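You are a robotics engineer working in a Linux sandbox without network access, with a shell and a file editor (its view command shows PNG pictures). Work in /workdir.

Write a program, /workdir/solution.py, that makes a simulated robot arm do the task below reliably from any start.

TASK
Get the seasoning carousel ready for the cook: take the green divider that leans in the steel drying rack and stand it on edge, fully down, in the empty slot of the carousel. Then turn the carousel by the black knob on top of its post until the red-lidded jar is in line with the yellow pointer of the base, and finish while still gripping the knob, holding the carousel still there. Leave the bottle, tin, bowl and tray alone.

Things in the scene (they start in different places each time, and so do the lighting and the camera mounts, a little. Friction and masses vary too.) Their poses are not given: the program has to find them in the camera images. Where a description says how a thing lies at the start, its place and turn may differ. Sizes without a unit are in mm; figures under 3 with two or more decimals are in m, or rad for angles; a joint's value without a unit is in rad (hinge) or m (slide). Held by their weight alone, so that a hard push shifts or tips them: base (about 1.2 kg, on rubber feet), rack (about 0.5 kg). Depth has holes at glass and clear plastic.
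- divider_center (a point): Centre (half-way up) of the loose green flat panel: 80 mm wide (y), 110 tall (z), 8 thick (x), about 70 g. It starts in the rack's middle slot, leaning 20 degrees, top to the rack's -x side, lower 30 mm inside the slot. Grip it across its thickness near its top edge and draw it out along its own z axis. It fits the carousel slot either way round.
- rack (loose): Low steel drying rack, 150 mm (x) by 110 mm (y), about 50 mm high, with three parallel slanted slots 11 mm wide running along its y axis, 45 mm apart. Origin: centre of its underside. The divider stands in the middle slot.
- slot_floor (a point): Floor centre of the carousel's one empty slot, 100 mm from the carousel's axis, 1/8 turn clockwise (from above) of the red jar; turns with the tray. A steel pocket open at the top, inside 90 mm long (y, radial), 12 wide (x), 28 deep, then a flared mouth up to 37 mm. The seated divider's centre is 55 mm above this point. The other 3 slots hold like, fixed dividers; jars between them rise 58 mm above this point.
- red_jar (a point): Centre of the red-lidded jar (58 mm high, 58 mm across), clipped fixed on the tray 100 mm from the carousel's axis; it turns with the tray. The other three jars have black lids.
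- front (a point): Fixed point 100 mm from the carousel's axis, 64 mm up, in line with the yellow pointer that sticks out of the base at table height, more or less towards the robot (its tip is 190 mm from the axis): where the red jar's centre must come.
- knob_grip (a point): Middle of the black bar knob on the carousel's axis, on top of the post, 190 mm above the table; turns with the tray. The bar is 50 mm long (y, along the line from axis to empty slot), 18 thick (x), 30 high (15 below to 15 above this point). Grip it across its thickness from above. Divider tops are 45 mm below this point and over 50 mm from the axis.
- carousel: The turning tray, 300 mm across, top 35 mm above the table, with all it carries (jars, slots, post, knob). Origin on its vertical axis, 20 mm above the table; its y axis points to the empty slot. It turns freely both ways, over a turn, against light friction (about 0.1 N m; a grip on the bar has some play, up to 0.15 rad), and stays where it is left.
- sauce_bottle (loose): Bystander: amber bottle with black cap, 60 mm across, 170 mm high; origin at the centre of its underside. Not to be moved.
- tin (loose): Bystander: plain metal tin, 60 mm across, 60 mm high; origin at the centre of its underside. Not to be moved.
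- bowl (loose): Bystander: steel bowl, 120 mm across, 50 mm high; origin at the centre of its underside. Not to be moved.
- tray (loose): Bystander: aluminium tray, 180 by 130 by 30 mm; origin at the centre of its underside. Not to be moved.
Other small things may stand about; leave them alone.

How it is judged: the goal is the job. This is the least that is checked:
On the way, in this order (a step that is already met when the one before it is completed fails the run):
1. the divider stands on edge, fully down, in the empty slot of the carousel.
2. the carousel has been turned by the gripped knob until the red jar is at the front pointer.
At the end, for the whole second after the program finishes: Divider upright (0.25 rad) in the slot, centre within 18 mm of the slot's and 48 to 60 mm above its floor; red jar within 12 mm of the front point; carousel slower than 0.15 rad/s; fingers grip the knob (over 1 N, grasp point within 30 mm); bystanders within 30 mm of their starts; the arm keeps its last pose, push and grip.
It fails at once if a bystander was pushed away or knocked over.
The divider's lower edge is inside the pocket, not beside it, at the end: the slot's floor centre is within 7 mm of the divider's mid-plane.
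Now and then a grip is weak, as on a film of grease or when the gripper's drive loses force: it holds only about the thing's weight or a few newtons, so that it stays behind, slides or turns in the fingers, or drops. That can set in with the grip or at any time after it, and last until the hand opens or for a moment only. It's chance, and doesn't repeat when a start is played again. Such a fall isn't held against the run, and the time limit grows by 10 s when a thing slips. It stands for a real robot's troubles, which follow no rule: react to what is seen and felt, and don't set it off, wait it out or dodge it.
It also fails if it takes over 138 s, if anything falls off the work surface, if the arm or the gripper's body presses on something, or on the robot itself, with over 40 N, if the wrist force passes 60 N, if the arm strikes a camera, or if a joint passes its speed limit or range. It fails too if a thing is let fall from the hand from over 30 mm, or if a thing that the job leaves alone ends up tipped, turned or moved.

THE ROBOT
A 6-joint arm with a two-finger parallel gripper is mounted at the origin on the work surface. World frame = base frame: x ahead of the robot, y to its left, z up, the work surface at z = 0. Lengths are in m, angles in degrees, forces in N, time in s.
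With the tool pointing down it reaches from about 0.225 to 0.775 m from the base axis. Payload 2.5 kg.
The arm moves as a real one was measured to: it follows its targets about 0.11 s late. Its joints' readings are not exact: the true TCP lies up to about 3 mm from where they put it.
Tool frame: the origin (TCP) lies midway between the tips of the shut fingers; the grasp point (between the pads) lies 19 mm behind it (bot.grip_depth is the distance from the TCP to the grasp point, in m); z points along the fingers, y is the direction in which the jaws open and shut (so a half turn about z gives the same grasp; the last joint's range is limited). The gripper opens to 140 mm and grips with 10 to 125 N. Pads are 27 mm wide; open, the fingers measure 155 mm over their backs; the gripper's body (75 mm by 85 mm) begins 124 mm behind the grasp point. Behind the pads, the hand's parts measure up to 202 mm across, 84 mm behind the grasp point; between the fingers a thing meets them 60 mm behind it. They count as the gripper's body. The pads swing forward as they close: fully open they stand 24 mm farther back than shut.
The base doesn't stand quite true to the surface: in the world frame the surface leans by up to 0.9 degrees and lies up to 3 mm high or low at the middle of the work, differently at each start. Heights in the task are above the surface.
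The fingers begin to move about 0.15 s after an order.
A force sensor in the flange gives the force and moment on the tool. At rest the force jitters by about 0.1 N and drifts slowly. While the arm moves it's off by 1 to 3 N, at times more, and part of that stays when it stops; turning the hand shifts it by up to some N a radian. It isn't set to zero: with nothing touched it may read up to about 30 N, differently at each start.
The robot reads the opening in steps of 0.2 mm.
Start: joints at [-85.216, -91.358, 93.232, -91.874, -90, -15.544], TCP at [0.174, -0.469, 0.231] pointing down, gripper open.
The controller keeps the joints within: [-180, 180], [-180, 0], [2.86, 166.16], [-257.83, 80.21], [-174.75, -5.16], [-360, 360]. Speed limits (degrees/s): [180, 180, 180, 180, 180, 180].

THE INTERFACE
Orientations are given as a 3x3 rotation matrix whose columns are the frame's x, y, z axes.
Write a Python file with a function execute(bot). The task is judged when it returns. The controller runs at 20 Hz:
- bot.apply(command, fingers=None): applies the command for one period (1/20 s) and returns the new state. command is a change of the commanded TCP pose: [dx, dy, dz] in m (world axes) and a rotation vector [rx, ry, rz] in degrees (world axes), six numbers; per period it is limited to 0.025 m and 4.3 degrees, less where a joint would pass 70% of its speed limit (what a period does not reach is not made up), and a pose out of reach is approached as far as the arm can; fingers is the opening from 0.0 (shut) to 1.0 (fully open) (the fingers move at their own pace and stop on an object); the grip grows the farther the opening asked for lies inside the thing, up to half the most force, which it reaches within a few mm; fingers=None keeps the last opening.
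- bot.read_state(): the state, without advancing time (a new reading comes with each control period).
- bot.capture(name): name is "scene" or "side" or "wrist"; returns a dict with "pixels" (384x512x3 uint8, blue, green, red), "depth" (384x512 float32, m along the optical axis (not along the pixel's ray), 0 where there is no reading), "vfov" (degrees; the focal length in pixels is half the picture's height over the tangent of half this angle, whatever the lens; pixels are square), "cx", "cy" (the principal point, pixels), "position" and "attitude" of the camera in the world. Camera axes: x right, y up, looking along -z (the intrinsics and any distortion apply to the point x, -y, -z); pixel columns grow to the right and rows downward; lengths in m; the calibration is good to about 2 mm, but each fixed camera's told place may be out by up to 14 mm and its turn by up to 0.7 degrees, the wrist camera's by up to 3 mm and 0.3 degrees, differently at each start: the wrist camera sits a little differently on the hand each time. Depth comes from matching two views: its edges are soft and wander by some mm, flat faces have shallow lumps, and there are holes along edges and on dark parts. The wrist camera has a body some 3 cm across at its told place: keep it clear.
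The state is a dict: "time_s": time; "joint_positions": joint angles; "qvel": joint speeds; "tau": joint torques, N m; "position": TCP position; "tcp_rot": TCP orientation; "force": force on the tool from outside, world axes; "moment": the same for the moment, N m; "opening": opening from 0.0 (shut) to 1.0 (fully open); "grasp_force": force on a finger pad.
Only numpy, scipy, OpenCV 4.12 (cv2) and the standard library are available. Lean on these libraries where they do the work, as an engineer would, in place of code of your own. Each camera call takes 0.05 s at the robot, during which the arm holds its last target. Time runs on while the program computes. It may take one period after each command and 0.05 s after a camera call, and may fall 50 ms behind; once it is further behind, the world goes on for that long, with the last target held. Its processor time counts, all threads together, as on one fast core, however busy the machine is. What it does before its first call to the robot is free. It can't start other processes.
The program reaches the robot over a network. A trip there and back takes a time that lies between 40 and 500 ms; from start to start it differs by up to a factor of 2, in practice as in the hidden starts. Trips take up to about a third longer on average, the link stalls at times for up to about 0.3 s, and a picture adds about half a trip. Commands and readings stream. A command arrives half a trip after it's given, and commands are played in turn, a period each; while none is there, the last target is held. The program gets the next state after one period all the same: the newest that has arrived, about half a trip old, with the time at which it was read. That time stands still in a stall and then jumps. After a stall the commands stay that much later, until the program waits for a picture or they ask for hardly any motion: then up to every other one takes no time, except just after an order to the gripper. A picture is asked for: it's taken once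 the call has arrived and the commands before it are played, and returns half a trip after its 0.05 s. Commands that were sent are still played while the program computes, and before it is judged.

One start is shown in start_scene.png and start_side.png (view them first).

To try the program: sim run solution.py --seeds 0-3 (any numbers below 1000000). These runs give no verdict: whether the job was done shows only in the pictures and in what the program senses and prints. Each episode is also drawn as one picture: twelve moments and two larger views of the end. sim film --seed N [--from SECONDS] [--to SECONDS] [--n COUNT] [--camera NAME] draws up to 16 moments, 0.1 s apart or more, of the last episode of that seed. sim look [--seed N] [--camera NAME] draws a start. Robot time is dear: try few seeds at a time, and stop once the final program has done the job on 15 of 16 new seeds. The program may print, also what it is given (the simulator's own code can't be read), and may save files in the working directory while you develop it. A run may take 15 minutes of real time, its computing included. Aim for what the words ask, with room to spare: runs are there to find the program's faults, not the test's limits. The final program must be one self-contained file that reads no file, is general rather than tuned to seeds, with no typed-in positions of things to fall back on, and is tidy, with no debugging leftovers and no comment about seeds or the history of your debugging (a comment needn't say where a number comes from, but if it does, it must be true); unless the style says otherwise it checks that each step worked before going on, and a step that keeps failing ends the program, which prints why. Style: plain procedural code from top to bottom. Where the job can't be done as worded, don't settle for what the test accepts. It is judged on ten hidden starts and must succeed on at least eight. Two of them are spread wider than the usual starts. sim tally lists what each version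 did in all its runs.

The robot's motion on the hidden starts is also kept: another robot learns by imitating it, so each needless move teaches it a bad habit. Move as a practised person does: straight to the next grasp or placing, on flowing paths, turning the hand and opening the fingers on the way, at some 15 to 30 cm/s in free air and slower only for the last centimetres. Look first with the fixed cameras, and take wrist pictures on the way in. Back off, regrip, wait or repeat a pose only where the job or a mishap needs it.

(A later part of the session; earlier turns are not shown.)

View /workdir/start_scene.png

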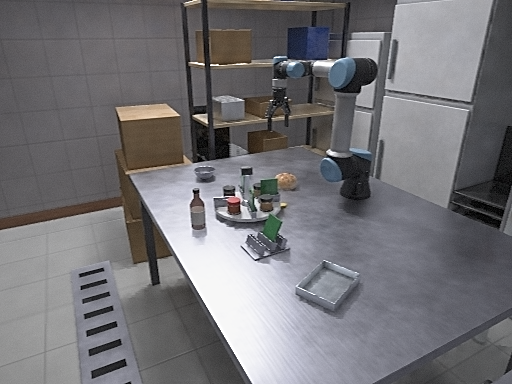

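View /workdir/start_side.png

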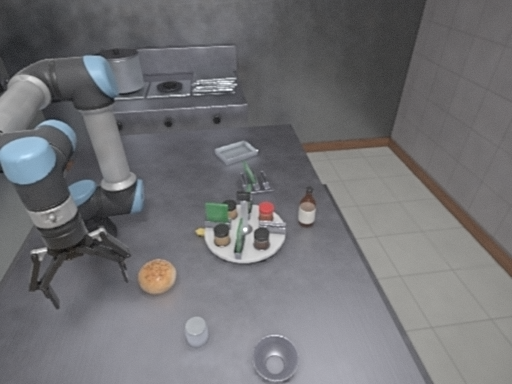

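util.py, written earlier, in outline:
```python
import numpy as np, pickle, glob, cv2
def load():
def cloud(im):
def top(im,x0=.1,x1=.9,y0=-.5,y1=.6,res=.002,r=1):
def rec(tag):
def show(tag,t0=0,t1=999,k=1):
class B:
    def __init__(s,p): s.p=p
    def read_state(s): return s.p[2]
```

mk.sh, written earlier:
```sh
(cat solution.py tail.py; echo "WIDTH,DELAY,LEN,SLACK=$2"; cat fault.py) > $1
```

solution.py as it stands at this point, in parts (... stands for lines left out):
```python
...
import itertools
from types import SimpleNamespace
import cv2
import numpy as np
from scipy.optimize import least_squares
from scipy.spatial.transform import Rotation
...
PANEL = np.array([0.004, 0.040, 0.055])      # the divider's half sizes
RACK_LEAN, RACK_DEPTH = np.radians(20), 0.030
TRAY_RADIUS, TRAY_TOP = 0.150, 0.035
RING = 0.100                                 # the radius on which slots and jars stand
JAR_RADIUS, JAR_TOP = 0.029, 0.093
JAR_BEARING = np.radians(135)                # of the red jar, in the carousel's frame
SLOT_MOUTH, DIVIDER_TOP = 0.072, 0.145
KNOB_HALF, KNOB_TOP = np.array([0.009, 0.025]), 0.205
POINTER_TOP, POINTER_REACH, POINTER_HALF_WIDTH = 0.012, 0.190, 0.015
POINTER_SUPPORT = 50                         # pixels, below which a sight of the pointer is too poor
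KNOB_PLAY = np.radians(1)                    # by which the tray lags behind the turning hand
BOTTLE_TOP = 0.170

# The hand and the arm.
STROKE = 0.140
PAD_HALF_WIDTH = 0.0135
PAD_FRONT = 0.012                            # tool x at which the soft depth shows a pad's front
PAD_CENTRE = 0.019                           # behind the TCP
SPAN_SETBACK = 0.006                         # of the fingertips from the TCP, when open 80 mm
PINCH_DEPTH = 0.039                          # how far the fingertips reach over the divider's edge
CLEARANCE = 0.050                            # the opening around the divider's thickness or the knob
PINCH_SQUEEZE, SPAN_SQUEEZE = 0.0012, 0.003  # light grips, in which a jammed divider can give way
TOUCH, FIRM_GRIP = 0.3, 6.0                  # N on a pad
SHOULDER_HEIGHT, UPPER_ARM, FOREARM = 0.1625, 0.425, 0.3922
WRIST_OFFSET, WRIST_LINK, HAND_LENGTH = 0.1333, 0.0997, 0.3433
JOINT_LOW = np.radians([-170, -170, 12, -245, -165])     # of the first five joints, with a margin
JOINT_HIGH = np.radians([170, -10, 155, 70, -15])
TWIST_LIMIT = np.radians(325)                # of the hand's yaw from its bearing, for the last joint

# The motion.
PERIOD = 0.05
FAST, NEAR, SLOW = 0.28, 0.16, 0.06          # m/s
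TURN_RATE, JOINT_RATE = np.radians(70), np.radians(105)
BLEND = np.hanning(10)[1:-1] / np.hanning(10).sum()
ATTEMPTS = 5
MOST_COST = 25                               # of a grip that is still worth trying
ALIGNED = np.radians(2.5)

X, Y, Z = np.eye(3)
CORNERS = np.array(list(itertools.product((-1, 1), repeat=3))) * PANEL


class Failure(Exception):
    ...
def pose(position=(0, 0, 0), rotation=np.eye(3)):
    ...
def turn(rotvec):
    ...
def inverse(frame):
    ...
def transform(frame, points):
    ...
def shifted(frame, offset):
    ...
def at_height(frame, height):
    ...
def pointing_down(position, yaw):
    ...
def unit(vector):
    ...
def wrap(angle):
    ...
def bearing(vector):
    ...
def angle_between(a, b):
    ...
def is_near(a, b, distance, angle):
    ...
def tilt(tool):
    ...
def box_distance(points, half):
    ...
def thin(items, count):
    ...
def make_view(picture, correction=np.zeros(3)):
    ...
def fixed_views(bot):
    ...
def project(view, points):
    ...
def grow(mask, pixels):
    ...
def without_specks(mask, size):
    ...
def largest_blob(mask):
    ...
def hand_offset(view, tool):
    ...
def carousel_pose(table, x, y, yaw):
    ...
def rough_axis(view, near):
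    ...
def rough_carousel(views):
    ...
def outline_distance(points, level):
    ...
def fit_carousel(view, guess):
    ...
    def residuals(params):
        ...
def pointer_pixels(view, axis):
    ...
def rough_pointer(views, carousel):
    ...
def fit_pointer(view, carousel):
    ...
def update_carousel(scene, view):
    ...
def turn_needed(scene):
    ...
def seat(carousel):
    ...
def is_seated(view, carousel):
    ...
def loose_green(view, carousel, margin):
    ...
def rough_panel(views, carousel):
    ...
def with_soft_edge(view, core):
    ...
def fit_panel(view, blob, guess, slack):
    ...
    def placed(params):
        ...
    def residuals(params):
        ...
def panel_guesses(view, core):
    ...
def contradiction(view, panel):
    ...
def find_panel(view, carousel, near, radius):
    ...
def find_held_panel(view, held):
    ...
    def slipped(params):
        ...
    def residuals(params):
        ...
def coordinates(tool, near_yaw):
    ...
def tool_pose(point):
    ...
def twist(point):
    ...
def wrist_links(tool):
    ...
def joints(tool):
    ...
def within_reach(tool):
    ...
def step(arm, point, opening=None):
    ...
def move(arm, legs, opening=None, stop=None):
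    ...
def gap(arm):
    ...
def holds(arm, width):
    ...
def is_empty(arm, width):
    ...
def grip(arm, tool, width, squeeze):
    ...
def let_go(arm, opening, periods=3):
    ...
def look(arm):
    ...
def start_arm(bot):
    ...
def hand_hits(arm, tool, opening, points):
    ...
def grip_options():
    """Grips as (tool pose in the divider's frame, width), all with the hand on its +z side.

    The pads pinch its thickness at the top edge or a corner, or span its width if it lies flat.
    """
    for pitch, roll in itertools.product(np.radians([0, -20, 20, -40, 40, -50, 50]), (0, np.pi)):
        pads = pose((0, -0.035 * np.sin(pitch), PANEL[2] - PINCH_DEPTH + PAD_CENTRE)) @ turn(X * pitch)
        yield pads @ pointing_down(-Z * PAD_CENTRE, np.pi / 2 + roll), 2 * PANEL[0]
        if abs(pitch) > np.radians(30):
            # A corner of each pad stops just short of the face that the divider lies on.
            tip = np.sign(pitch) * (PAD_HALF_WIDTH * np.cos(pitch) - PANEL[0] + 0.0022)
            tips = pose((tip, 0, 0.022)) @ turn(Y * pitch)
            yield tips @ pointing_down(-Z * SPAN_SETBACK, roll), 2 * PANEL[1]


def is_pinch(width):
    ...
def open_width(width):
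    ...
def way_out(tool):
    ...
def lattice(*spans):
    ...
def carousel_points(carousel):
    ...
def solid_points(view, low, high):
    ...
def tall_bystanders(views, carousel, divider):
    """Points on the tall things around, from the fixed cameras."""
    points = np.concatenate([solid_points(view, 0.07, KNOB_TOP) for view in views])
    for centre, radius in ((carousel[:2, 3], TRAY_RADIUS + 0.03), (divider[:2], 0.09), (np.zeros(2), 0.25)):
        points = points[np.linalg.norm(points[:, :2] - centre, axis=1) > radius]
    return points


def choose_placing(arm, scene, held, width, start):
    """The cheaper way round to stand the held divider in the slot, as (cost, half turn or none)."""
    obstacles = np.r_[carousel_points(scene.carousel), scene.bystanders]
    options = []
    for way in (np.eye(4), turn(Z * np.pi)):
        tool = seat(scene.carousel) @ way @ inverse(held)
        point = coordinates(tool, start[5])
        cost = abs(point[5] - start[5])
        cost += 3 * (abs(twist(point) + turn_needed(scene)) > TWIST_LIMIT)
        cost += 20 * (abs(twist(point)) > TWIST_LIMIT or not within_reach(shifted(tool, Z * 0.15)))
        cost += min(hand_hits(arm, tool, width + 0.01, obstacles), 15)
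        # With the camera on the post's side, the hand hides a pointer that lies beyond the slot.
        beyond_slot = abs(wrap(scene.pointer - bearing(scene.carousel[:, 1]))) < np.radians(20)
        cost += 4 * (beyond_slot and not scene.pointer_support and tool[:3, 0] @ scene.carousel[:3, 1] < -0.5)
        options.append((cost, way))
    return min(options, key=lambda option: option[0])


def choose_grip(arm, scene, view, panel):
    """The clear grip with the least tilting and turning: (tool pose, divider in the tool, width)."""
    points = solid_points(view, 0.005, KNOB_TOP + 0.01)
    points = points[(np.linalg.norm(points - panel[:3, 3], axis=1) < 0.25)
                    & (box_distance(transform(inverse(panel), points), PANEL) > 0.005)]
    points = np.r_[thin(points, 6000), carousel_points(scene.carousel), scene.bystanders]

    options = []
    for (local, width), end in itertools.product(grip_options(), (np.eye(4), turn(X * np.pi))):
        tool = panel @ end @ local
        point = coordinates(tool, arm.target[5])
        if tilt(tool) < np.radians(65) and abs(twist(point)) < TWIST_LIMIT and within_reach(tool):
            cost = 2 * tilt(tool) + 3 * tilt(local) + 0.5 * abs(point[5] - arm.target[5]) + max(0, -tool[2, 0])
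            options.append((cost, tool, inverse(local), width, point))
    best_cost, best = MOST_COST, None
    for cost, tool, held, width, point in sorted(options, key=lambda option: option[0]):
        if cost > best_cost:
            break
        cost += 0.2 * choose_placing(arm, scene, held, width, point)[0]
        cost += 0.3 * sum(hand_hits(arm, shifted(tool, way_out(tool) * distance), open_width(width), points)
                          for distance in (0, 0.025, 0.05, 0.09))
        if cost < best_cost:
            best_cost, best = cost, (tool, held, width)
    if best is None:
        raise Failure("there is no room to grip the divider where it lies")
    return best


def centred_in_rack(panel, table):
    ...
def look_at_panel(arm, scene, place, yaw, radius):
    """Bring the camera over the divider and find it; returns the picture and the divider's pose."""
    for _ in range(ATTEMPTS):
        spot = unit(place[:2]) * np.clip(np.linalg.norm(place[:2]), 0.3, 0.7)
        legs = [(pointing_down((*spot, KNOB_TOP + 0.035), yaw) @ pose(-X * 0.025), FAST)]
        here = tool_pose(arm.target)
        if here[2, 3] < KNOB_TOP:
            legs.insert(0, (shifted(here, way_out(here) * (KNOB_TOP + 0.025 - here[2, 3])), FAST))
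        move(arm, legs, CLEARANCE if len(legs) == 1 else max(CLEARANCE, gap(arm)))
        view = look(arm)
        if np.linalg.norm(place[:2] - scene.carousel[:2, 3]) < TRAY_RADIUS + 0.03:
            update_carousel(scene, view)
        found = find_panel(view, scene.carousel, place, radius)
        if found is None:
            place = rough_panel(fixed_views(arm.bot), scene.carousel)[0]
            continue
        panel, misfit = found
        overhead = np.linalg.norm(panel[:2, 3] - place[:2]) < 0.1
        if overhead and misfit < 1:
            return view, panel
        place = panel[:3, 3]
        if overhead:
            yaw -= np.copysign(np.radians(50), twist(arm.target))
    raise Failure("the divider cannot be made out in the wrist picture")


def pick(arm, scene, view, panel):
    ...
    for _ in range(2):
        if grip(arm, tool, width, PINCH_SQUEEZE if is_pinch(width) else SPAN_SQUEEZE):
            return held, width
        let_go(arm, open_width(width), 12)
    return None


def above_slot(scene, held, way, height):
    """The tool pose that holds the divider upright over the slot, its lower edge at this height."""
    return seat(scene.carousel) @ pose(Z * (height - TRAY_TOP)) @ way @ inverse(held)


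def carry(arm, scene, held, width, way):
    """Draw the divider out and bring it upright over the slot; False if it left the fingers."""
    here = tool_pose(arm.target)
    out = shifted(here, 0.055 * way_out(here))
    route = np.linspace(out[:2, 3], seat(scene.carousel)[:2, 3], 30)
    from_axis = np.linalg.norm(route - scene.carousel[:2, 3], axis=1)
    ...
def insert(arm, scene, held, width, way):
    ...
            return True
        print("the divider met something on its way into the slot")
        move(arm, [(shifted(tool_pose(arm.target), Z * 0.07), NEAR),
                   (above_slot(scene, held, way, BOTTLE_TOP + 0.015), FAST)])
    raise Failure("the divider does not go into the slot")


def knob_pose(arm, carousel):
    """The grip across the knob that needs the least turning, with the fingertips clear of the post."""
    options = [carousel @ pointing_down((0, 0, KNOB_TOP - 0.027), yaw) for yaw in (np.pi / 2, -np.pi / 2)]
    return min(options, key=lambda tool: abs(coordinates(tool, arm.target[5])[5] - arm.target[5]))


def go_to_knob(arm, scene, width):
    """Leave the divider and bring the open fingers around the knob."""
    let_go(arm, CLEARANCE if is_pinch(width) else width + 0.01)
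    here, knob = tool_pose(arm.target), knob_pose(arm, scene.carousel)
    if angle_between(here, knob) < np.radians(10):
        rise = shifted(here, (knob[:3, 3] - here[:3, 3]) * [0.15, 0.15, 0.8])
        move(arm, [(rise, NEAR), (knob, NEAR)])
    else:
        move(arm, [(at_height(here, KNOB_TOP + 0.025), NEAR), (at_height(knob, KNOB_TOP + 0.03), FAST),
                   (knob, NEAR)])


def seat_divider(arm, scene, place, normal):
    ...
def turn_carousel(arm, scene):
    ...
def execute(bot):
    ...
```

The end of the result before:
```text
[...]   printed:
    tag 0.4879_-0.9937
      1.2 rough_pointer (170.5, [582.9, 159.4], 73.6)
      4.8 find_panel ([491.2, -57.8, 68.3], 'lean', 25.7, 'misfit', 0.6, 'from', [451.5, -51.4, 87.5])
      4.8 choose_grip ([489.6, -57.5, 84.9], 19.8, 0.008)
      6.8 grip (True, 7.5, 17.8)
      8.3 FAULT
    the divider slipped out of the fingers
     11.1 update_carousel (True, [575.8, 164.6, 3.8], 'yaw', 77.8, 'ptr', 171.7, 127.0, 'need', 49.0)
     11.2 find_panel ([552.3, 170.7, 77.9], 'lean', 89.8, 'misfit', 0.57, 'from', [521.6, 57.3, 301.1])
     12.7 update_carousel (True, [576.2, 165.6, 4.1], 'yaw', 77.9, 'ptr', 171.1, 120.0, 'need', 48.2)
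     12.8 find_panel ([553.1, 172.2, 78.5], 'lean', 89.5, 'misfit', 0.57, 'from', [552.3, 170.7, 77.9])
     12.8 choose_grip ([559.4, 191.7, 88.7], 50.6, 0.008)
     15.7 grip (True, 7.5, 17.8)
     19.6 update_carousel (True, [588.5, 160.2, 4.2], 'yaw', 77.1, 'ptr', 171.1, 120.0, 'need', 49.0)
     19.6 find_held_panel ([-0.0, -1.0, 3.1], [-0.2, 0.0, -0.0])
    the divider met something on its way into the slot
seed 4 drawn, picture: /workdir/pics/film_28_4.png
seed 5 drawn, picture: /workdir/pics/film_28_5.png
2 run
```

```bash
cd /workdir; cat > v.py <<'E'
from util import *
T=[]
for f in('0.4861','0.4879'):
    log,pics=rec(f);T.append(np.hstack([p[1]['pixels'] for p in pics[4:7]]))
cv2.imwrite('pics/a.png',np.vstack(T));show('0.4879',14,22,2)
E
python3 v.py
```

View /workdir/pics/a.png

View /workdir/pics/film_28_5.png

```text
14.05 [-1.7  0.3 -7.8] 0.0 50.0 [581.6 187.7 229. ] 50.0 0.0 [ 6.3 -7.4 -6.6] -0.0
14.12 [-1.7  0.3 -7.8] 0.0 50.0 [583.9 187.2 226.8] 50.0 0.0 [ 5.8 -5.6 -6.2] 0.06
14.21 [-1.7  0.3 -7.8] 0.0 50.0 [585.7 186.8 221. ] 50.0 0.0 [ 7.3 -5.6 -7.1] 0.14
14.36 [-1.7  0.3 -7.8] 0.0 50.0 [584.  187.  203.5] 50.0 0.0 [ 6.3 -6.5 -8. ] 0.12
14.45 [-1.5  0.3 -7.2] 0.0 50.0 [581.3 187.5 190.4] 50.0 0.0 [ 5.9 -6.3 -7.8] 0.11
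14.54 [-1.1  0.2 -5.4] 0.0 50.0 [578.2 188.  176.5] 50.0 0.0 [ 5.6 -6.9 -7.2] 0.1
14.64 [-0.7  0.1 -3.2] 0.0 50.0 [574.9 188.6 161. ] 50.0 0.0 [ 6.2 -6.9 -7.7] 0.11
14.76 [-0.3  0.1 -1.5] 0.0 50.0 [571.  189.4 142.9] 50.0 0.0 [ 6.1 -6.9 -6.8] 0.1
14.87 [-0.1  0.  -0.3] 0.0 50.0 [567.4 190.1 126. ] 50.0 0.0 [ 6.1 -6.8 -7.3] 0.11
14.92 [0. 0. 0.] 0.0 6.8 [565.8 190.4 118.6] 50.0 0.0 [ 6.3 -7.  -8.2] 0.09
15.02 [ 0. -0.  0.] 0.0 6.8 [563.1 190.9 106.2] 50.0 0.0 [ 6.  -5.7 -7.6] 0.11
15.16 [0. 0. 0.] 0.0 6.8 [560.5 191.4  94.6] 50.0 0.0 [ 5.8 -6.1 -8.7] 0.11
15.26 [0. 0. 0.] 0.0 6.8 [559.7 191.6  90.6] 50.0 0.0 [ 5.2 -6.2 -8.2] 0.1
15.26 [0. 0. 0.] 0.0 6.8 [559.7 191.6  90.6] 50.0 0.0 [ 5.2 -6.2 -8.2] 0.1
15.46 [0. 0. 0.] 0.0 6.8 [559.4 191.7  88.8] 50.0 0.0 [ 6.  -6.6 -8.3] 0.11
15.56 [0. 0. 0.] 0.0 6.8 [559.4 191.7  88.7] 27.7 0.0 [ 5.9 -6.3 -8.3] 0.11
15.67 [0. 0. 0.] 0.0 6.8 [559.4 191.6  88.7] 7.5 17.8 [ 6.2 -7.7 -7. ] 0.15
15.74 [ 0.2 -0.   0.9] 0.0 6.8 [559.4 191.6  88.8] 7.5 18.6 [ 6.  -6.7 -8. ] 0.12
15.79 [ 0.8 -0.2  3.9] 0.0 6.8 [559.4 191.6  88.8] 7.5 18.6 [ 6.  -6.5 -7.7] 0.11
15.97 [ 1.5 -0.3  6.9] 0.0 6.8 [559.4 191.6  88.8] 7.5 18.6 [ 6.1 -7.2 -7.7] 0.11
16.05 [ 1.6 -0.3  8. ] 0.0 6.8 [559.4 191.6  88.8] 7.5 18.6 [ 6.  -6.7 -7.7] 0.12
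16.16 [ 1.2 -0.2  9.6] 0.0 6.8 [559.4 191.6  88.9] 7.5 18.5 [ 5.9 -7.  -8.6] 0.1
16.24 [ 0.4 -0.1 12.3] 0.0 6.8 [559.6 191.6  89.8] 7.5 18.5 [  6.5  -7.  -10.5] 0.1
16.34 [ 0.  -0.  13.8] 0.0 6.8 [560.3 191.5  94.9] 7.5 18.4 [  1.7  -6.4 -11.1] -1.13
16.44 [ 0.   0.  13.7] 0.0 6.8 [562.4 191.2 105.7] 7.5 18.5 [  1.6  -5.7 -10.5] -1.2
16.56 [ 0.  0. 12.] 0.0 6.8 [566.  190.5 123.2] 7.5 18.5 [  2.3  -5.7 -11.3] -1.13
16.65 [0.  0.  9.5] 0.0 6.8 [568.4 190.  139.9] 7.5 18.5 [  0.9  -5.1 -10.3] -1.13
16.77 [0.  0.1 9.1] -0.0 6.8 [570.5 189.7 166.2] 7.5 24.7 [  3.9  -5.4 -30.9] -0.37
16.85 [0.3 0.8 7.7] -0.1 6.8 [570.5 189.8 186.5] 7.5 26.1 [ -4.9  -3.4 -16.9] -2.42
16.96 [0.7 1.7 3.4] -0.2 6.8 [571.2 189.6 216.2] 7.5 19.2 [ 6.  -6.6 -9. ] 0.11
17.06 [0.9 2.3 0.3] -0.3 6.8 [571.4 189.6 241.5] 7.5 19.2 [ 5.9 -6.8 -8.2] 0.07
17.12 [0.9 2.3 0. ] -0.3 6.8 [571.5 189.7 254.3] 7.5 19.2 [ 5.9 -7.3 -8.6] 0.09
17.27 [0.9 2.3 0. ] -0.3 6.8 [570.4 188.9 281. ] 7.5 19.2 [ 7.3 -6.4 -8.4] 0.13
17.32 [0.9 2.3 0. ] -0.3 6.8 [568.8 188.3 288.8] 7.5 19.2 [ 5.2 -6.4 -9. ] 0.05
17.45 [0.9 2.3 0. ] -0.3 6.8 [568.8 190.5 301.5] 7.5 19.2 [ 6.1 -6.5 -8.6] 0.07
17.55 [0.9 2.3 0. ] -0.4 6.8 [569.9 194.1 305.7] 7.5 19.2 [ 5.3 -7.7 -6.1] -0.02
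17.63 [0.9 2.3 0. ] -0.4 6.8 [570.9 197.5 306.7] 7.5 19.2 [ 5.6 -7.9 -6.2] -0.07
17.67 [0.9 2.3 0. ] -0.3 6.8 [571.3 199.  306.9] 7.5 19.2 [ 5.  -7.8 -6. ] -0.1
17.77 [0.9 2.3 0. ] -0.3 6.8 [573.  203.4 306.9] 7.5 19.2 [ 5.6 -8.  -6.2] -0.17
17.97 [0.9 2.3 0. ] -0.3 6.8 [576.5 212.7 306.7] 7.5 19.1 [  5.  -10.1  -4.5] -0.34
18.06 [0.9 2.2 0. ] -0.3 6.8 [578.2 216.9 306.6] 7.5 19.1 [  4.9 -11.2  -2.7] -0.44
18.16 [0.6 1.7 0. ] -0.2 6.8 [580.  221.6 306.5] 7.5 19.1 [  3.9 -12.2  -1.9] -0.51
18.26 [0.3 0.7 0. ] -0.1 6.8 [581.9 226.3 306.5] 7.5 19.1 [  4.4 -12.5  -2.5] -0.6
18.32 [0.  0.1 0. ] -0.0 6.8 [582.9 229.  306.5] 7.5 19.1 [  3.5 -13.3  -1.6] -0.64
19.10 [0. 0. 0.] 0.0 6.8 [590.  246.4 306.9] 7.5 19.2 [  3.1 -17.5  -2. ] -0.94
19.20 [0. 0. 0.] 0.0 6.8 [590.  246.4 306.9] 7.5 19.2 [  2.9 -17.5  -1.9] -0.93
19.29 [0. 0. 0.] 0.0 6.8 [590.  246.4 306.9] 7.5 19.2 [  3.1 -17.6  -2.1] -0.92
19.36 [0. 0. 0.] 0.0 6.8 [590.  246.4 306.9] 7.5 19.2 [  2.8 -17.4  -1.9] -0.93
19.46 [0. 0. 0.] 0.0 6.8 [590.  246.4 306.9] 7.5 19.2 [  3.4 -17.5  -2.3] -0.93
19.59 [0. 0. 0.] 0.0 6.8 [590.  246.4 306.9] 7.5 19.2 [  3.2 -17.3  -1.7] -0.93
19.68 [ 0.2 -0.  -1.6] -0.0 6.8 [590.  246.4 306.9] 7.5 19.2 [  3.2 -17.3  -1.8] -0.93
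19.80 [ 1.  -0.1 -6.8] -0.0 6.8 [590.  246.4 306.9] 7.5 19.2 [  3.5 -17.3  -1.5] -0.93
19.88 [  1.8  -0.2 -12. ] -0.1 6.8 [590.  246.4 306.9] 7.5 19.2 [  3.4 -17.5  -2.1] -0.93
19.98 [  2.1  -0.2 -13.6] -0.1 6.8 [590.  246.4 306.9] 7.5 19.2 [  3.1 -17.4  -2. ] -0.93
20.11 [  1.9  -0.2 -13.2] -0.1 6.8 [590.1 246.4 306.6] 7.5 19.2 [  2.8 -17.6  -1.4] -0.92
20.19 [  1.3  -0.1 -11.4] -0.0 6.8 [590.6 246.4 304. ] 7.5 19.2 [  3.1 -17.4  -0.3] -0.92
20.27 [ 0.5  0.  -8.9] -0.0 6.8 [591.8 246.3 297. ] 7.5 19.2 [  2.9 -17.7  -0.1] -0.93
20.37 [ 0.   0.1 -6.6] -0.0 6.8 [594.8 245.9 278.6] 7.5 19.2 [  3.2 -17.1  -1.3] -0.92
20.50 [ 0.   0.  -4.5] 0.0 6.8 [598.9 245.5 251.8] 7.5 19.2 [  3.6 -17.   -0.9] -0.94
20.57 [ 0.   0.  -3.1] 0.0 6.8 [601.4 245.3 235.3] 7.5 19.2 [  3.6 -16.7  -1. ] -0.93
20.67 [ 0.  0. -3.] 0.0 6.8 [604.7 244.9 210.1] 7.5 19.2 [  3.  -17.8  -3. ] -0.96
20.77 [ 0.  0. -3.] 0.0 6.8 [606.8 244.8 188.1] 7.5 19.2 [  3.4 -17.3  -3.8] -0.93
20.90 [ 0.  0. -3.] 0.0 6.8 [607.7 244.9 165.9] 7.5 19.2 [  3.3 -17.   -3. ] -0.92
20.98 [ 0.   0.  -2.9] 0.0 6.8 [607.8 245.  156.2] 7.5 19.2 [  3.3 -17.3  -2. ] -0.91
21.09 [ 0.   0.  -1.6] 0.0 6.8 [608.6 246.2 149.2] 7.5 19.3 [ 6.4 -6.2 15.5] -1.02
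21.16 [0.  0.  0.2] 0.0 6.8 [608.8 246.4 145.4] 7.5 19.3 [ 6.  -8.5 12.2] -1.02
21.21 [0.  0.  2.2] 0.0 6.8 [608.7 246.3 142. ] 7.5 19.3 [ 5.4 -9.7 10.3] -0.98
```

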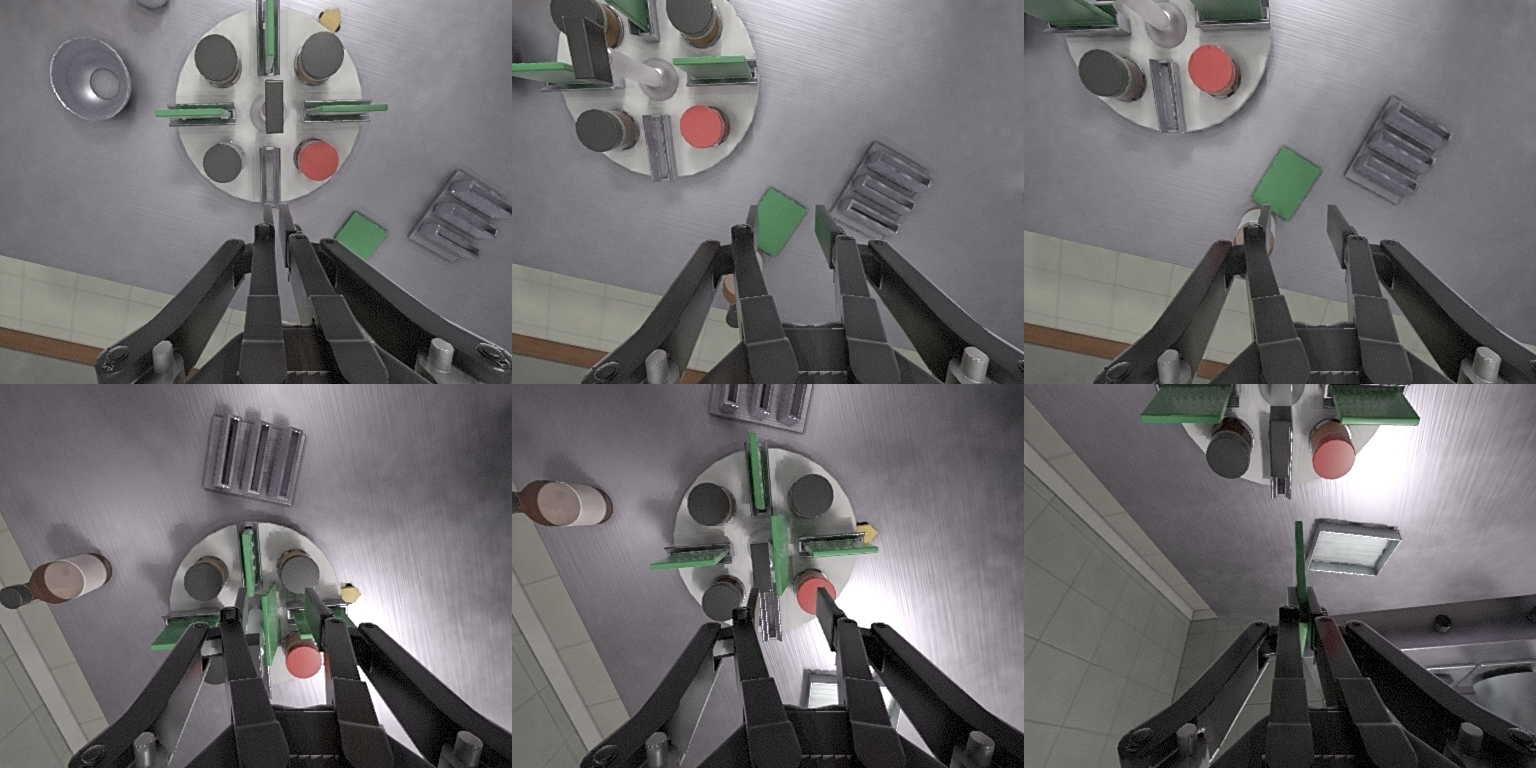

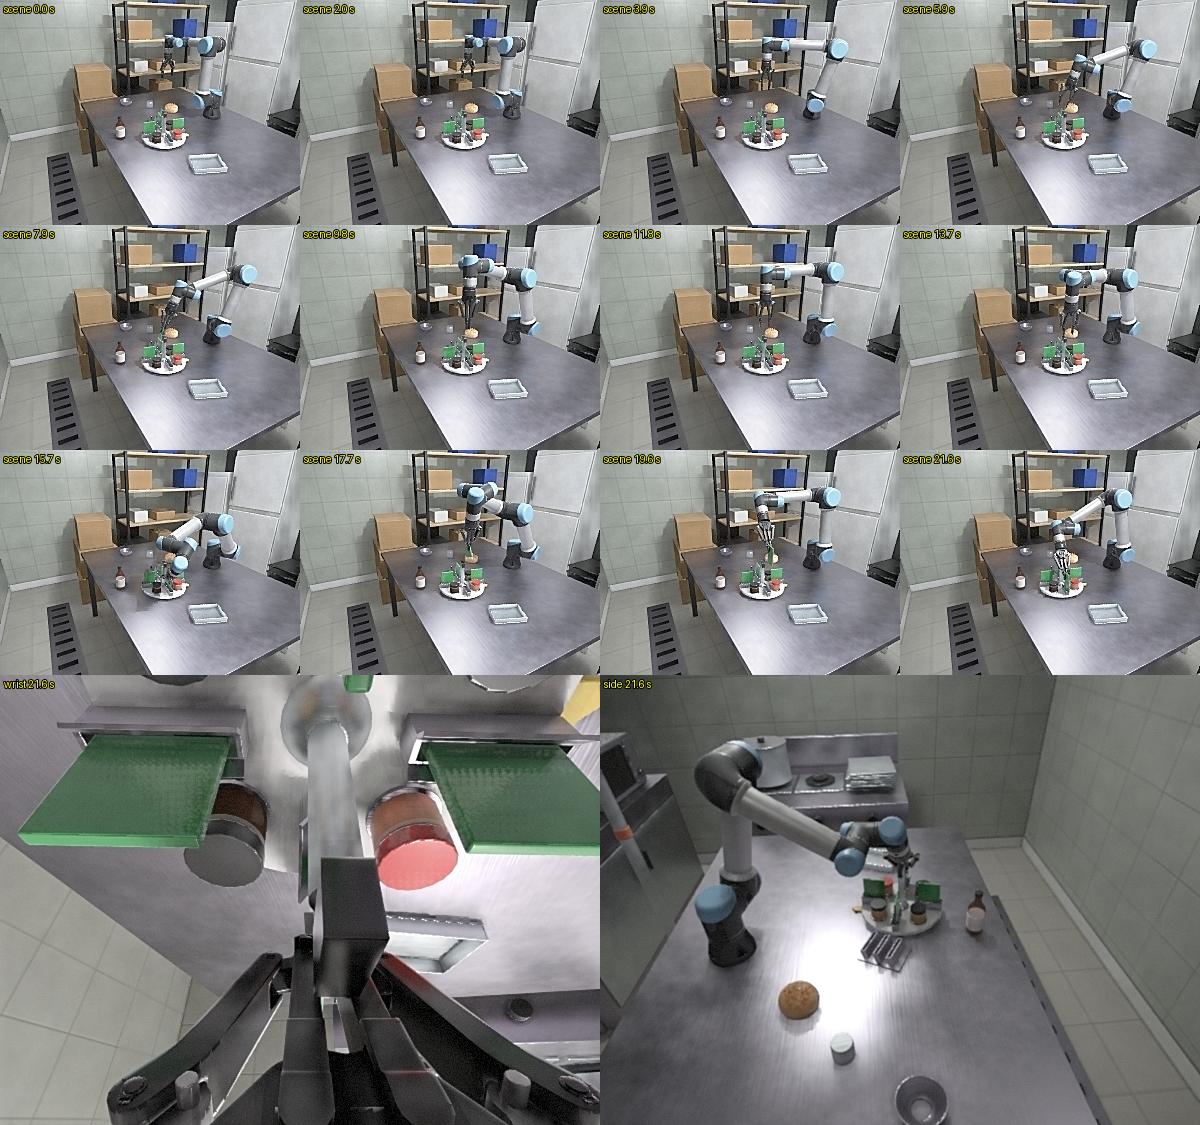

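```bash
cd /workdir; cat > v.py <<'E'
from util import *
from solution import *
log,pics=rec('0.4861');arm=start_arm(B(pics[2]))
vs=[make_view(p[1]) for p in pics[:2]];c=rough_carousel(vs)
for p in pics[3:]:
    v=make_view(p[1],arm.camera_correction);c2=fit_carousel(v,c);print(None if c2 is None else (c2[:3,3]*1e3,np.degrees(bearing(c2[:,1]))),v.table[:3,2],v.table[2,3])
a=cv2.applyColorMap(np.clip((v.height+.02)/.26*255,0,255).astype(np.uint8),cv2.COLORMAP_TURBO);a[~v.valid]=0
cv2.imwrite('pics/a.png',cv2.resize(np.hstack([a,p[1]['pixels']]),None,fx=1.7,fy=1.7))
E
python3 v.py
```

View /workdir/pics/a.png

```text
None [0.00479442 0.00306708 0.9999838 ] 0.006732177177269464
(array([ 554.10431542, -233.52857547,    4.69165643]), np.float64(17.29806945638239)) [0.00619793 0.00652223 0.99995952] 0.0066029039015600656
(array([ 555.9293721 , -233.00448408,    5.29622817]), np.float64(17.0634088027265)) [0.00522897 0.00638548 0.99996594] 0.0067153680781903684
(array([ 555.95156859, -233.03775973,    5.00850976]), np.float64(17.389898854751333)) [0.00533049 0.00612241 0.99996705] 0.0065452992827568805
None [0.01349422 0.0043617  0.99989944] 0.011866289280401851
```

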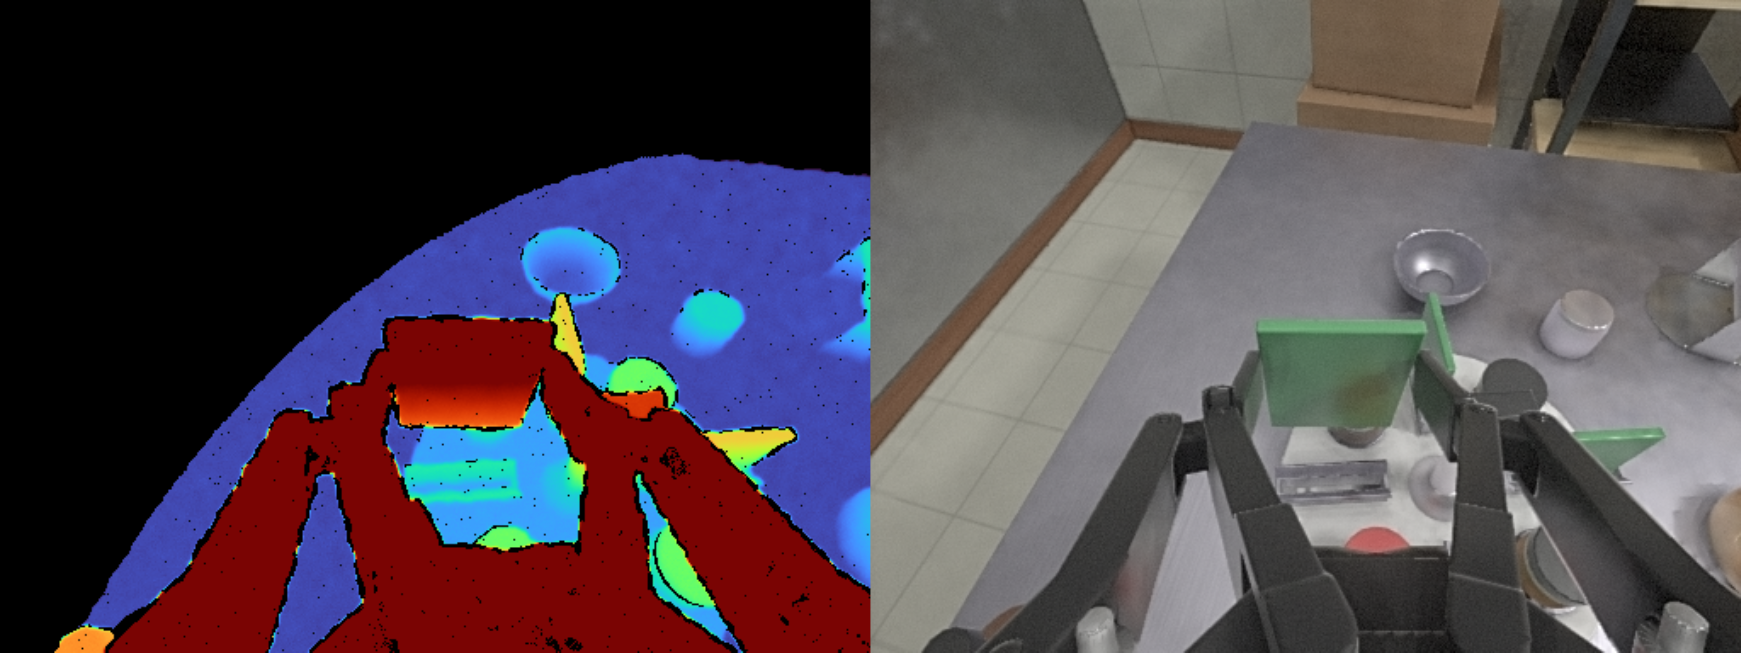

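```bash
cd /workdir; python3 - <<'E'
exec(open('ed.py').read())
between('def choose_placing','def choose_grip','''def above_slot(scene, held, way, height):
    """The tool pose that holds the divider upright over the slot, its lower edge at this height."""
    return seat(scene.carousel) @ pose(Z * (height - TRAY_TOP)) @ way @ inverse(held)


def choose_placing(arm, scene, held, width, start):
    """The cheaper way round to stand the held divider in the slot, as (cost, half turn or none)."""
    obstacles = np.r_[carousel_points(scene.carousel), scene.bystanders]
    options = [(np.inf, None)]
    for way in (np.eye(4), turn(Z * np.pi)):
        tool = above_slot(scene, held, way, TRAY_TOP)
        point = coordinates(tool, start[5])
        if (abs(twist(point)) > TWIST_LIMIT or hand_hits(arm, tool, width + 0.01, obstacles) > 2
                or not within_reach(above_slot(scene, held, way, JAR_TOP))):
            continue
        cost = abs(point[5] - start[5]) + 3 * (abs(twist(point) + turn_needed(scene)) > TWIST_LIMIT)
        # With the camera on the post's side, the hand hides a pointer that lies beyond the slot.
        beyond_slot = abs(wrap(scene.pointer - bearing(scene.carousel[:, 1]))) < np.radians(20)
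        cost += 4 * (beyond_slot and not scene.pointer_support and tool[:3, 0] @ scene.carousel[:3, 1] < -0.5)
        options.append((cost, way))
    return min(options, key=lambda option: option[0])


''')
between('def above_slot(scene, held, way, height):\n    """The tool pose that holds the divider upright over the slot, its lower edge at this height."""\n    return seat(scene.carousel) @ pose(Z * (height - TRAY_TOP)) @ way @ inverse(held)\n\n\ndef carry','def knob_pose','''def slot_viewpoint(arm, scene, held, way, height):
    """A pose over the slot for a picture; the hand points down, as leaning it would hide the carousel."""
    tool = above_slot(scene, held, way, height)
    if tilt(tool) > LEANING:
        tool = pointing_down(tool[:3, 3] + Z * 0.01, coordinates(tool, arm.target[5])[5])
    return pulled_in(tool)


def draw_out(scene, tool, held):
    """The tool pose after the first stretch of the lift, slanted if need be to get past the knob."""
    obstacles = carousel_points(scene.carousel)

    def hits(out):
        return sum(np.count_nonzero(box_distance(transform(inverse(shifted(out, Z * rise) @ held), obstacles),
                                                 PANEL) < 0.004) for rise in (0, 0.04, 0.08, 0.12))

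    ways = (way_out(tool), Z, Z + 0.3 * tool[:3, 1], Z - 0.3 * tool[:3, 1])
    return min((shifted(tool, 0.055 * way) for way in ways), key=hits)


def carry(arm, scene, held, width, way):
    """Draw the divider out and bring it over the slot; False if it left the fingers."""
    out = draw_out(scene, tool_pose(arm.target), held)
    route = np.linspace(out[:2, 3], seat(scene.carousel)[:2, 3], 30)
    from_axis = np.linalg.norm(route - scene.carousel[:2, 3], axis=1)
    hover = slot_viewpoint(arm, scene, held, way, OVER_KNOB if from_axis.min() < 0.085 else OVER_BOTTLE)

    # Reach the carrying height before coming over the tray.
    first = coordinates(out, arm.target[5])
    last = coordinates(hover, first[5])
    room = np.clip(from_axis[0] - TRAY_RADIUS - 0.06, 0, 0.06) if tilt(out) < np.radians(30) else 0
    via = first + (last - first) * min(0.3, room / max(np.linalg.norm(last[:2] - first[:2]), 0.01))
    via[2] = max(last[2], first[2])
    return move(arm, [(out, NEAR), (pulled_in(tool_pose(via)), FAST), (hover, FAST)],
                stop=lambda: is_empty(arm, width))


def insert(arm, scene, held, width, way):
    """Lower the divider into the slot; False if it has left the fingers."""
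    for _ in range(ATTEMPTS):
        view = look(arm)
        seen = update_carousel(scene, view)
        if is_empty(arm, width):
            return False
        if not seen:
            raise Failure("the carousel cannot be made out from above the slot")
        before, held = held, find_held_panel(view, held)
        if angle_between(before, held) > LEANING:
            print("the divider has turned in the fingers")
            way = choose_placing(arm, scene, held, width, arm.target)[1]
            if way is None:
                raise Failure("the divider sits too crookedly in the fingers to be placed")

        here, hover = tool_pose(arm.target), pulled_in(above_slot(scene, held, way, DIVIDER_TOP + 0.02))
        if np.linalg.norm(hover[:2, 3] - here[:2, 3]) > 0.07:
            print("the slot has moved")
            hover = slot_viewpoint(arm, scene, held, way, OVER_KNOB)
            move(arm, [(at_height(here, hover[2, 3]), FAST), (hover, FAST)])
            continue
        legs = [(hover, FAST)] if angle_between(hover, here) > LEANING else []
        legs += [(above_slot(scene, held, way, height), speed) for height, speed in
                 ((JAR_TOP + 0.02, FAST), (SLOT_MOUTH + 0.005, NEAR), (TRAY_TOP + 0.001, SLOW))]
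        rest = arm.state["force"][2]
        if move(arm, legs, stop=lambda: arm.state["position"][2] < legs[-3][0][2, 3]
                and arm.state["force"][2] - rest > JAM_FORCE):
            return True
        print("the divider met something on its way into the slot")
        move(arm, [(shifted(tool_pose(arm.target), Z * 0.07), NEAR), (hover, FAST),
                   (slot_viewpoint(arm, scene, held, way, OVER_BOTTLE), FAST)])
    raise Failure("the divider does not go into the slot")


''')
rep('''def step(''','''def pulled_in(tool):
    """The pose itself or, if that is out of reach, one a little nearer to the robot."""
    options = [shifted(tool, -unit(tool[:3, 3] * [1, 1, 0]) * distance) for distance in np.arange(0, 0.15, 0.01)]
    return next(filter(within_reach, options), tool)


def step(''')
rep('''        spot = unit(place[:2]) * np.clip(np.linalg.norm(place[:2]), 0.3, 0.7)
        legs = [(pointing_down((*spot, KNOB_TOP + 0.035), yaw) @ pose(-X * 0.025), FAST)]
''','''        legs = [(pulled_in(pointing_down((*place[:2], OVER_KNOB + 0.01), yaw) @ pose(-X * 0.025)), FAST)]
''')
rep("(KNOB_TOP + 0.025 - here[2, 3])","(OVER_KNOB - here[2, 3])")
rep('''        move(arm, [(at_height(here, KNOB_TOP + 0.025), NEAR), (at_height(knob, KNOB_TOP + 0.03), FAST),
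                   (knob, NEAR)])''','''        move(arm, [(shifted(here, Z * 0.05), NEAR), (pulled_in(at_height(here, OVER_KNOB)), FAST),
                   (at_height(knob, OVER_KNOB), FAST), (knob, NEAR)])''')
rep("if angle_between(here, knob) < np.radians(10):","if angle_between(here, knob) < LEANING:")
rep("BOTTLE_TOP = 0.170\n","OVER_BOTTLE, OVER_KNOB = 0.185, 0.230        # heights at which things pass over them\n")
rep("ATTEMPTS = 5\n","LEANING = np.radians(12)                     # from which a hand no longer counts as upright\nJAM_FORCE = 10.0                             # N\nATTEMPTS = 5\n")
rep("np.radians([0, -20, 20, -40, 40, -50, 50])","np.radians([0, -15, 15, -28, 28, -40, 40, -50, 50])")
rep("< TRAY_RADIUS + 0.03:\n            update","< TRAY_RADIUS + 0.06:\n            update")
save()
E
sh mk.sh f2.py 0.008,30,6,0.010;sim run f2.py --seeds 4,8,9
```

```text
seed 4: ran (38.36 s, 0.73 s of it while the program computed)
  peaks (forces smoothed over 0.04 s; joint_speed as a share of its limit): {'wrist_N': 49.94, 'joint_speed': 0.57}
  printed:
    tag 0.4861_-0.9697
      1.2 rough_pointer (159.0, [552.4, -236.3], 15.2)
      5.8 find_panel ([621.1, 169.7, 70.5], 'lean', 25.6, 'misfit', 0.61, 'from', [583.5, 184.0, 93.1])
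      5.8 choose_grip ([619.5, 170.0, 87.1], 19.8, 0.008)
      7.9 grip (True, 7.6, 9.1)
      9.3 FAULT
     10.9 update_carousel (True, [554.2, -233.5, 4.7], 'yaw', 17.2, 'ptr', 161.1, 293.0, 'need', 98.9)
    the divider slipped out of the fingers
     12.7 find_panel ([743.1, -1.5, 6.6], 'lean', 89.9, 'misfit', 0.65, 'from', [625.7, -20.5, 255.9])
     14.2 find_panel ([742.4, -0.7, 6.2], 'lean', 89.6, 'misfit', 0.57, 'from', [743.1, -1.5, 6.6])
     14.2 choose_grip ([725.4, 2.7, 11.0], 49.6, 0.08)
     17.4 grip (True, 77.9, 24.8)
     20.6 update_carousel (True, [552.8, -234.8, 5.1], 'yaw', 17.2, 'ptr', 161.1, 293.0, 'need', 98.9)
     20.7 find_held_panel ([-0.1, 0.0, -1.6], [0.0, 0.9, 0.0])
    the divider met something on its way into the slot
     25.0 update_carousel (True, [553.0, -234.9, 4.9], 'yaw', 15.3, 'ptr', 161.1, 293.0, 'need', 100.8)
     25.1 find_held_panel ([-1.4, 0.0, 3.9], [-0.0, -0.4, -0.0])
    the divider met something on its way into the slot
     29.4 update_carousel (True, [553.0, -235.0, 5.0], 'yaw', 14.6, 'ptr', 161.1, 293.0, 'need', 101.5)
     29.5 find_held_panel ([-1.2, 0.0, 2.5], [0.0, 1.0, 0.0])
    the divider met something on its way into the slot
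     33.8 update_carousel (True, [552.5, -234.7, 4.9], 'yaw', 14.3, 'ptr', 161.1, 293.0, 'need', 101.8)
    the divider slipped out of the fingers
     35.1 update_carousel (True, [552.5, -234.9, 5.1], 'yaw', 14.3, 'ptr', 161.1, 293.0, 'need', 101.8)
     35.2 find_panel ([726.8, -78.4, 5.9], 'lean', 89.0, 'misfit', 0.56, 'from', [652.6, -215.3, 122.8])
     36.9 find_panel ([728.2, -78.7, 6.7], 'lean', 89.3, 'misfit', 0.56, 'from', [726.8, -78.4, 5.9])
    stopped: there is no room to grip the divider where it lies
     36.9 end [-18.4, -55.2, 44.6, -79.4, -90.0, 237.2] 0.0
seed 8: ran (25.22 s, 0.6 s of it while the program computed)
  peaks (forces smoothed over 0.04 s; joint_speed as a share of its limit): {'wrist_N': 16.91, 'joint_speed': 0.54}
  printed:
    tag 0.5127_-0.9630
      1.3 rough_pointer (-167.9, [526.8, -87.5], -117.6)
      5.9 find_panel ([521.1, 214.8, 70.7], 'lean', 25.7, 'misfit', 0.61, 'from', [497.9, 201.2, 92.0])
      5.9 choose_grip ([519.7, 214.4, 87.4], 19.7, 0.008)
      8.0 grip (True, 7.5, 17.7)
      9.4 FAULT
    the divider slipped out of the fingers
     12.7 update_carousel (True, [528.6, -70.4, 3.6], 'yaw', -117.1, 'ptr', -167.5, 236.0, 'need', -95.4)
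     12.8 find_panel ([519.0, -52.1, 91.2], 'lean', 74.3, 'misfit', 1.05, 'from', [493.5, 53.1, 300.9])
     14.3 update_carousel (True, [528.2, -70.6, 3.6], 'yaw', -117.3, 'ptr', -167.1, 192.0, 'need', -94.8)
     14.4 find_panel ([517.0, -51.1, 90.4], 'lean', 74.4, 'misfit', 0.81, 'from', [519.0, -52.1, 91.2])
     14.4 choose_grip ([514.0, -65.7, 98.9], 59.4, 0.008)
     18.3 grip (False, 27.7, 61.6)
     20.5 grip (False, 27.7, 62.3)
    the grip on the divider did not take
     23.6 update_carousel (True, [518.3, -66.8, 3.7], 'yaw', -116.8, 'ptr', -166.5, 236.0, 'need', -94.7)
     23.6 find_panel ([505.1, -37.2, 102.2], 'lean', 47.7, 'misfit', 0.93, 'from', [517.0, -51.1, 90.4])
    stopped: there is no room to grip the divider where it lies
     23.7 end [-17.8, -88.1, 88.7, -90.6, -90.0, 85.3] 0.0
seed 9: ran (35.92 s, 0.39 s of it while the program computed)
  peaks (forces smoothed over 0.04 s; joint_speed as a share of its limit): {'wrist_N': 8.73, 'joint_speed': 0.65}
  printed:
    tag 0.4851_-0.9491
      1.3 rough_pointer (-167.4, [509.2, 229.5], 61.1)
      4.3 find_panel ([459.6, -280.1, 73.0], 'lean', 25.1, 'misfit', 0.63, 'from', [413.7, -281.9, 87.6])
      4.3 choose_grip ([458.0, -279.8, 89.5], 19.4, 0.008)
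      6.4 grip (True, 7.5, 16.9)
      7.8 FAULT
    the divider slipped out of the fingers
     11.0 find_panel ([633.7, 47.7, 56.0], 'lean', 70.9, 'misfit', 2.48, 'from', [470.6, -123.9, 300.9])
     13.1 find_panel ([629.5, 35.8, 5.9], 'lean', 89.0, 'misfit', 0.49, 'from', [633.7, 47.7, 56.0])
     13.1 choose_grip ([645.6, 44.2, 7.9], 41.0, 0.08)
     16.0 grip (True, 78.7, 10.0)
    the divider slipped out of the fingers
     19.1 find_panel ([630.3, 34.8, 5.8], 'lean', 89.0, 'misfit', 0.5, 'from', [643.3, 44.0, 11.8])
     19.1 choose_grip ([646.5, 43.0, 7.8], 41.0, 0.08)
     21.9 grip (True, 78.7, 13.4)
     25.2 update_carousel (True, [515.3, 224.6, 2.2], 'yaw', 60.1, 'ptr', -166.9, 206.0, 'need', 87.9)
     25.3 find_held_panel ([-0.1, 0.0, 3.1], [-0.0, 0.8, -0.0])
     31.1 update_carousel (True, [514.8, 224.9, 2.1], 'yaw', 60.7, 'ptr', -166.6, 359.0, 'need', 87.8)
     31.1 is_seated True
     32.0 grip (True, 19.9, 6.0)
     34.4 update_carousel (True, [509.7, 226.4, 2.2], 'yaw', 148.6, 'ptr', -166.6, 359.0, 'need', -0.1)
    done: the red jar is -0.1 degrees from the pointer
     34.4 end [9.9, -81.5, 90.2, -97.7, -89.9, 40.0] 64.49431657791138
seed 4 drawn, picture: /workdir/pics/film_31_4.png
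seed 8 drawn, picture: /workdir/pics/film_31_8.png
seed 9 drawn, picture: /workdir/pics/film_31_9.png
3 run
```

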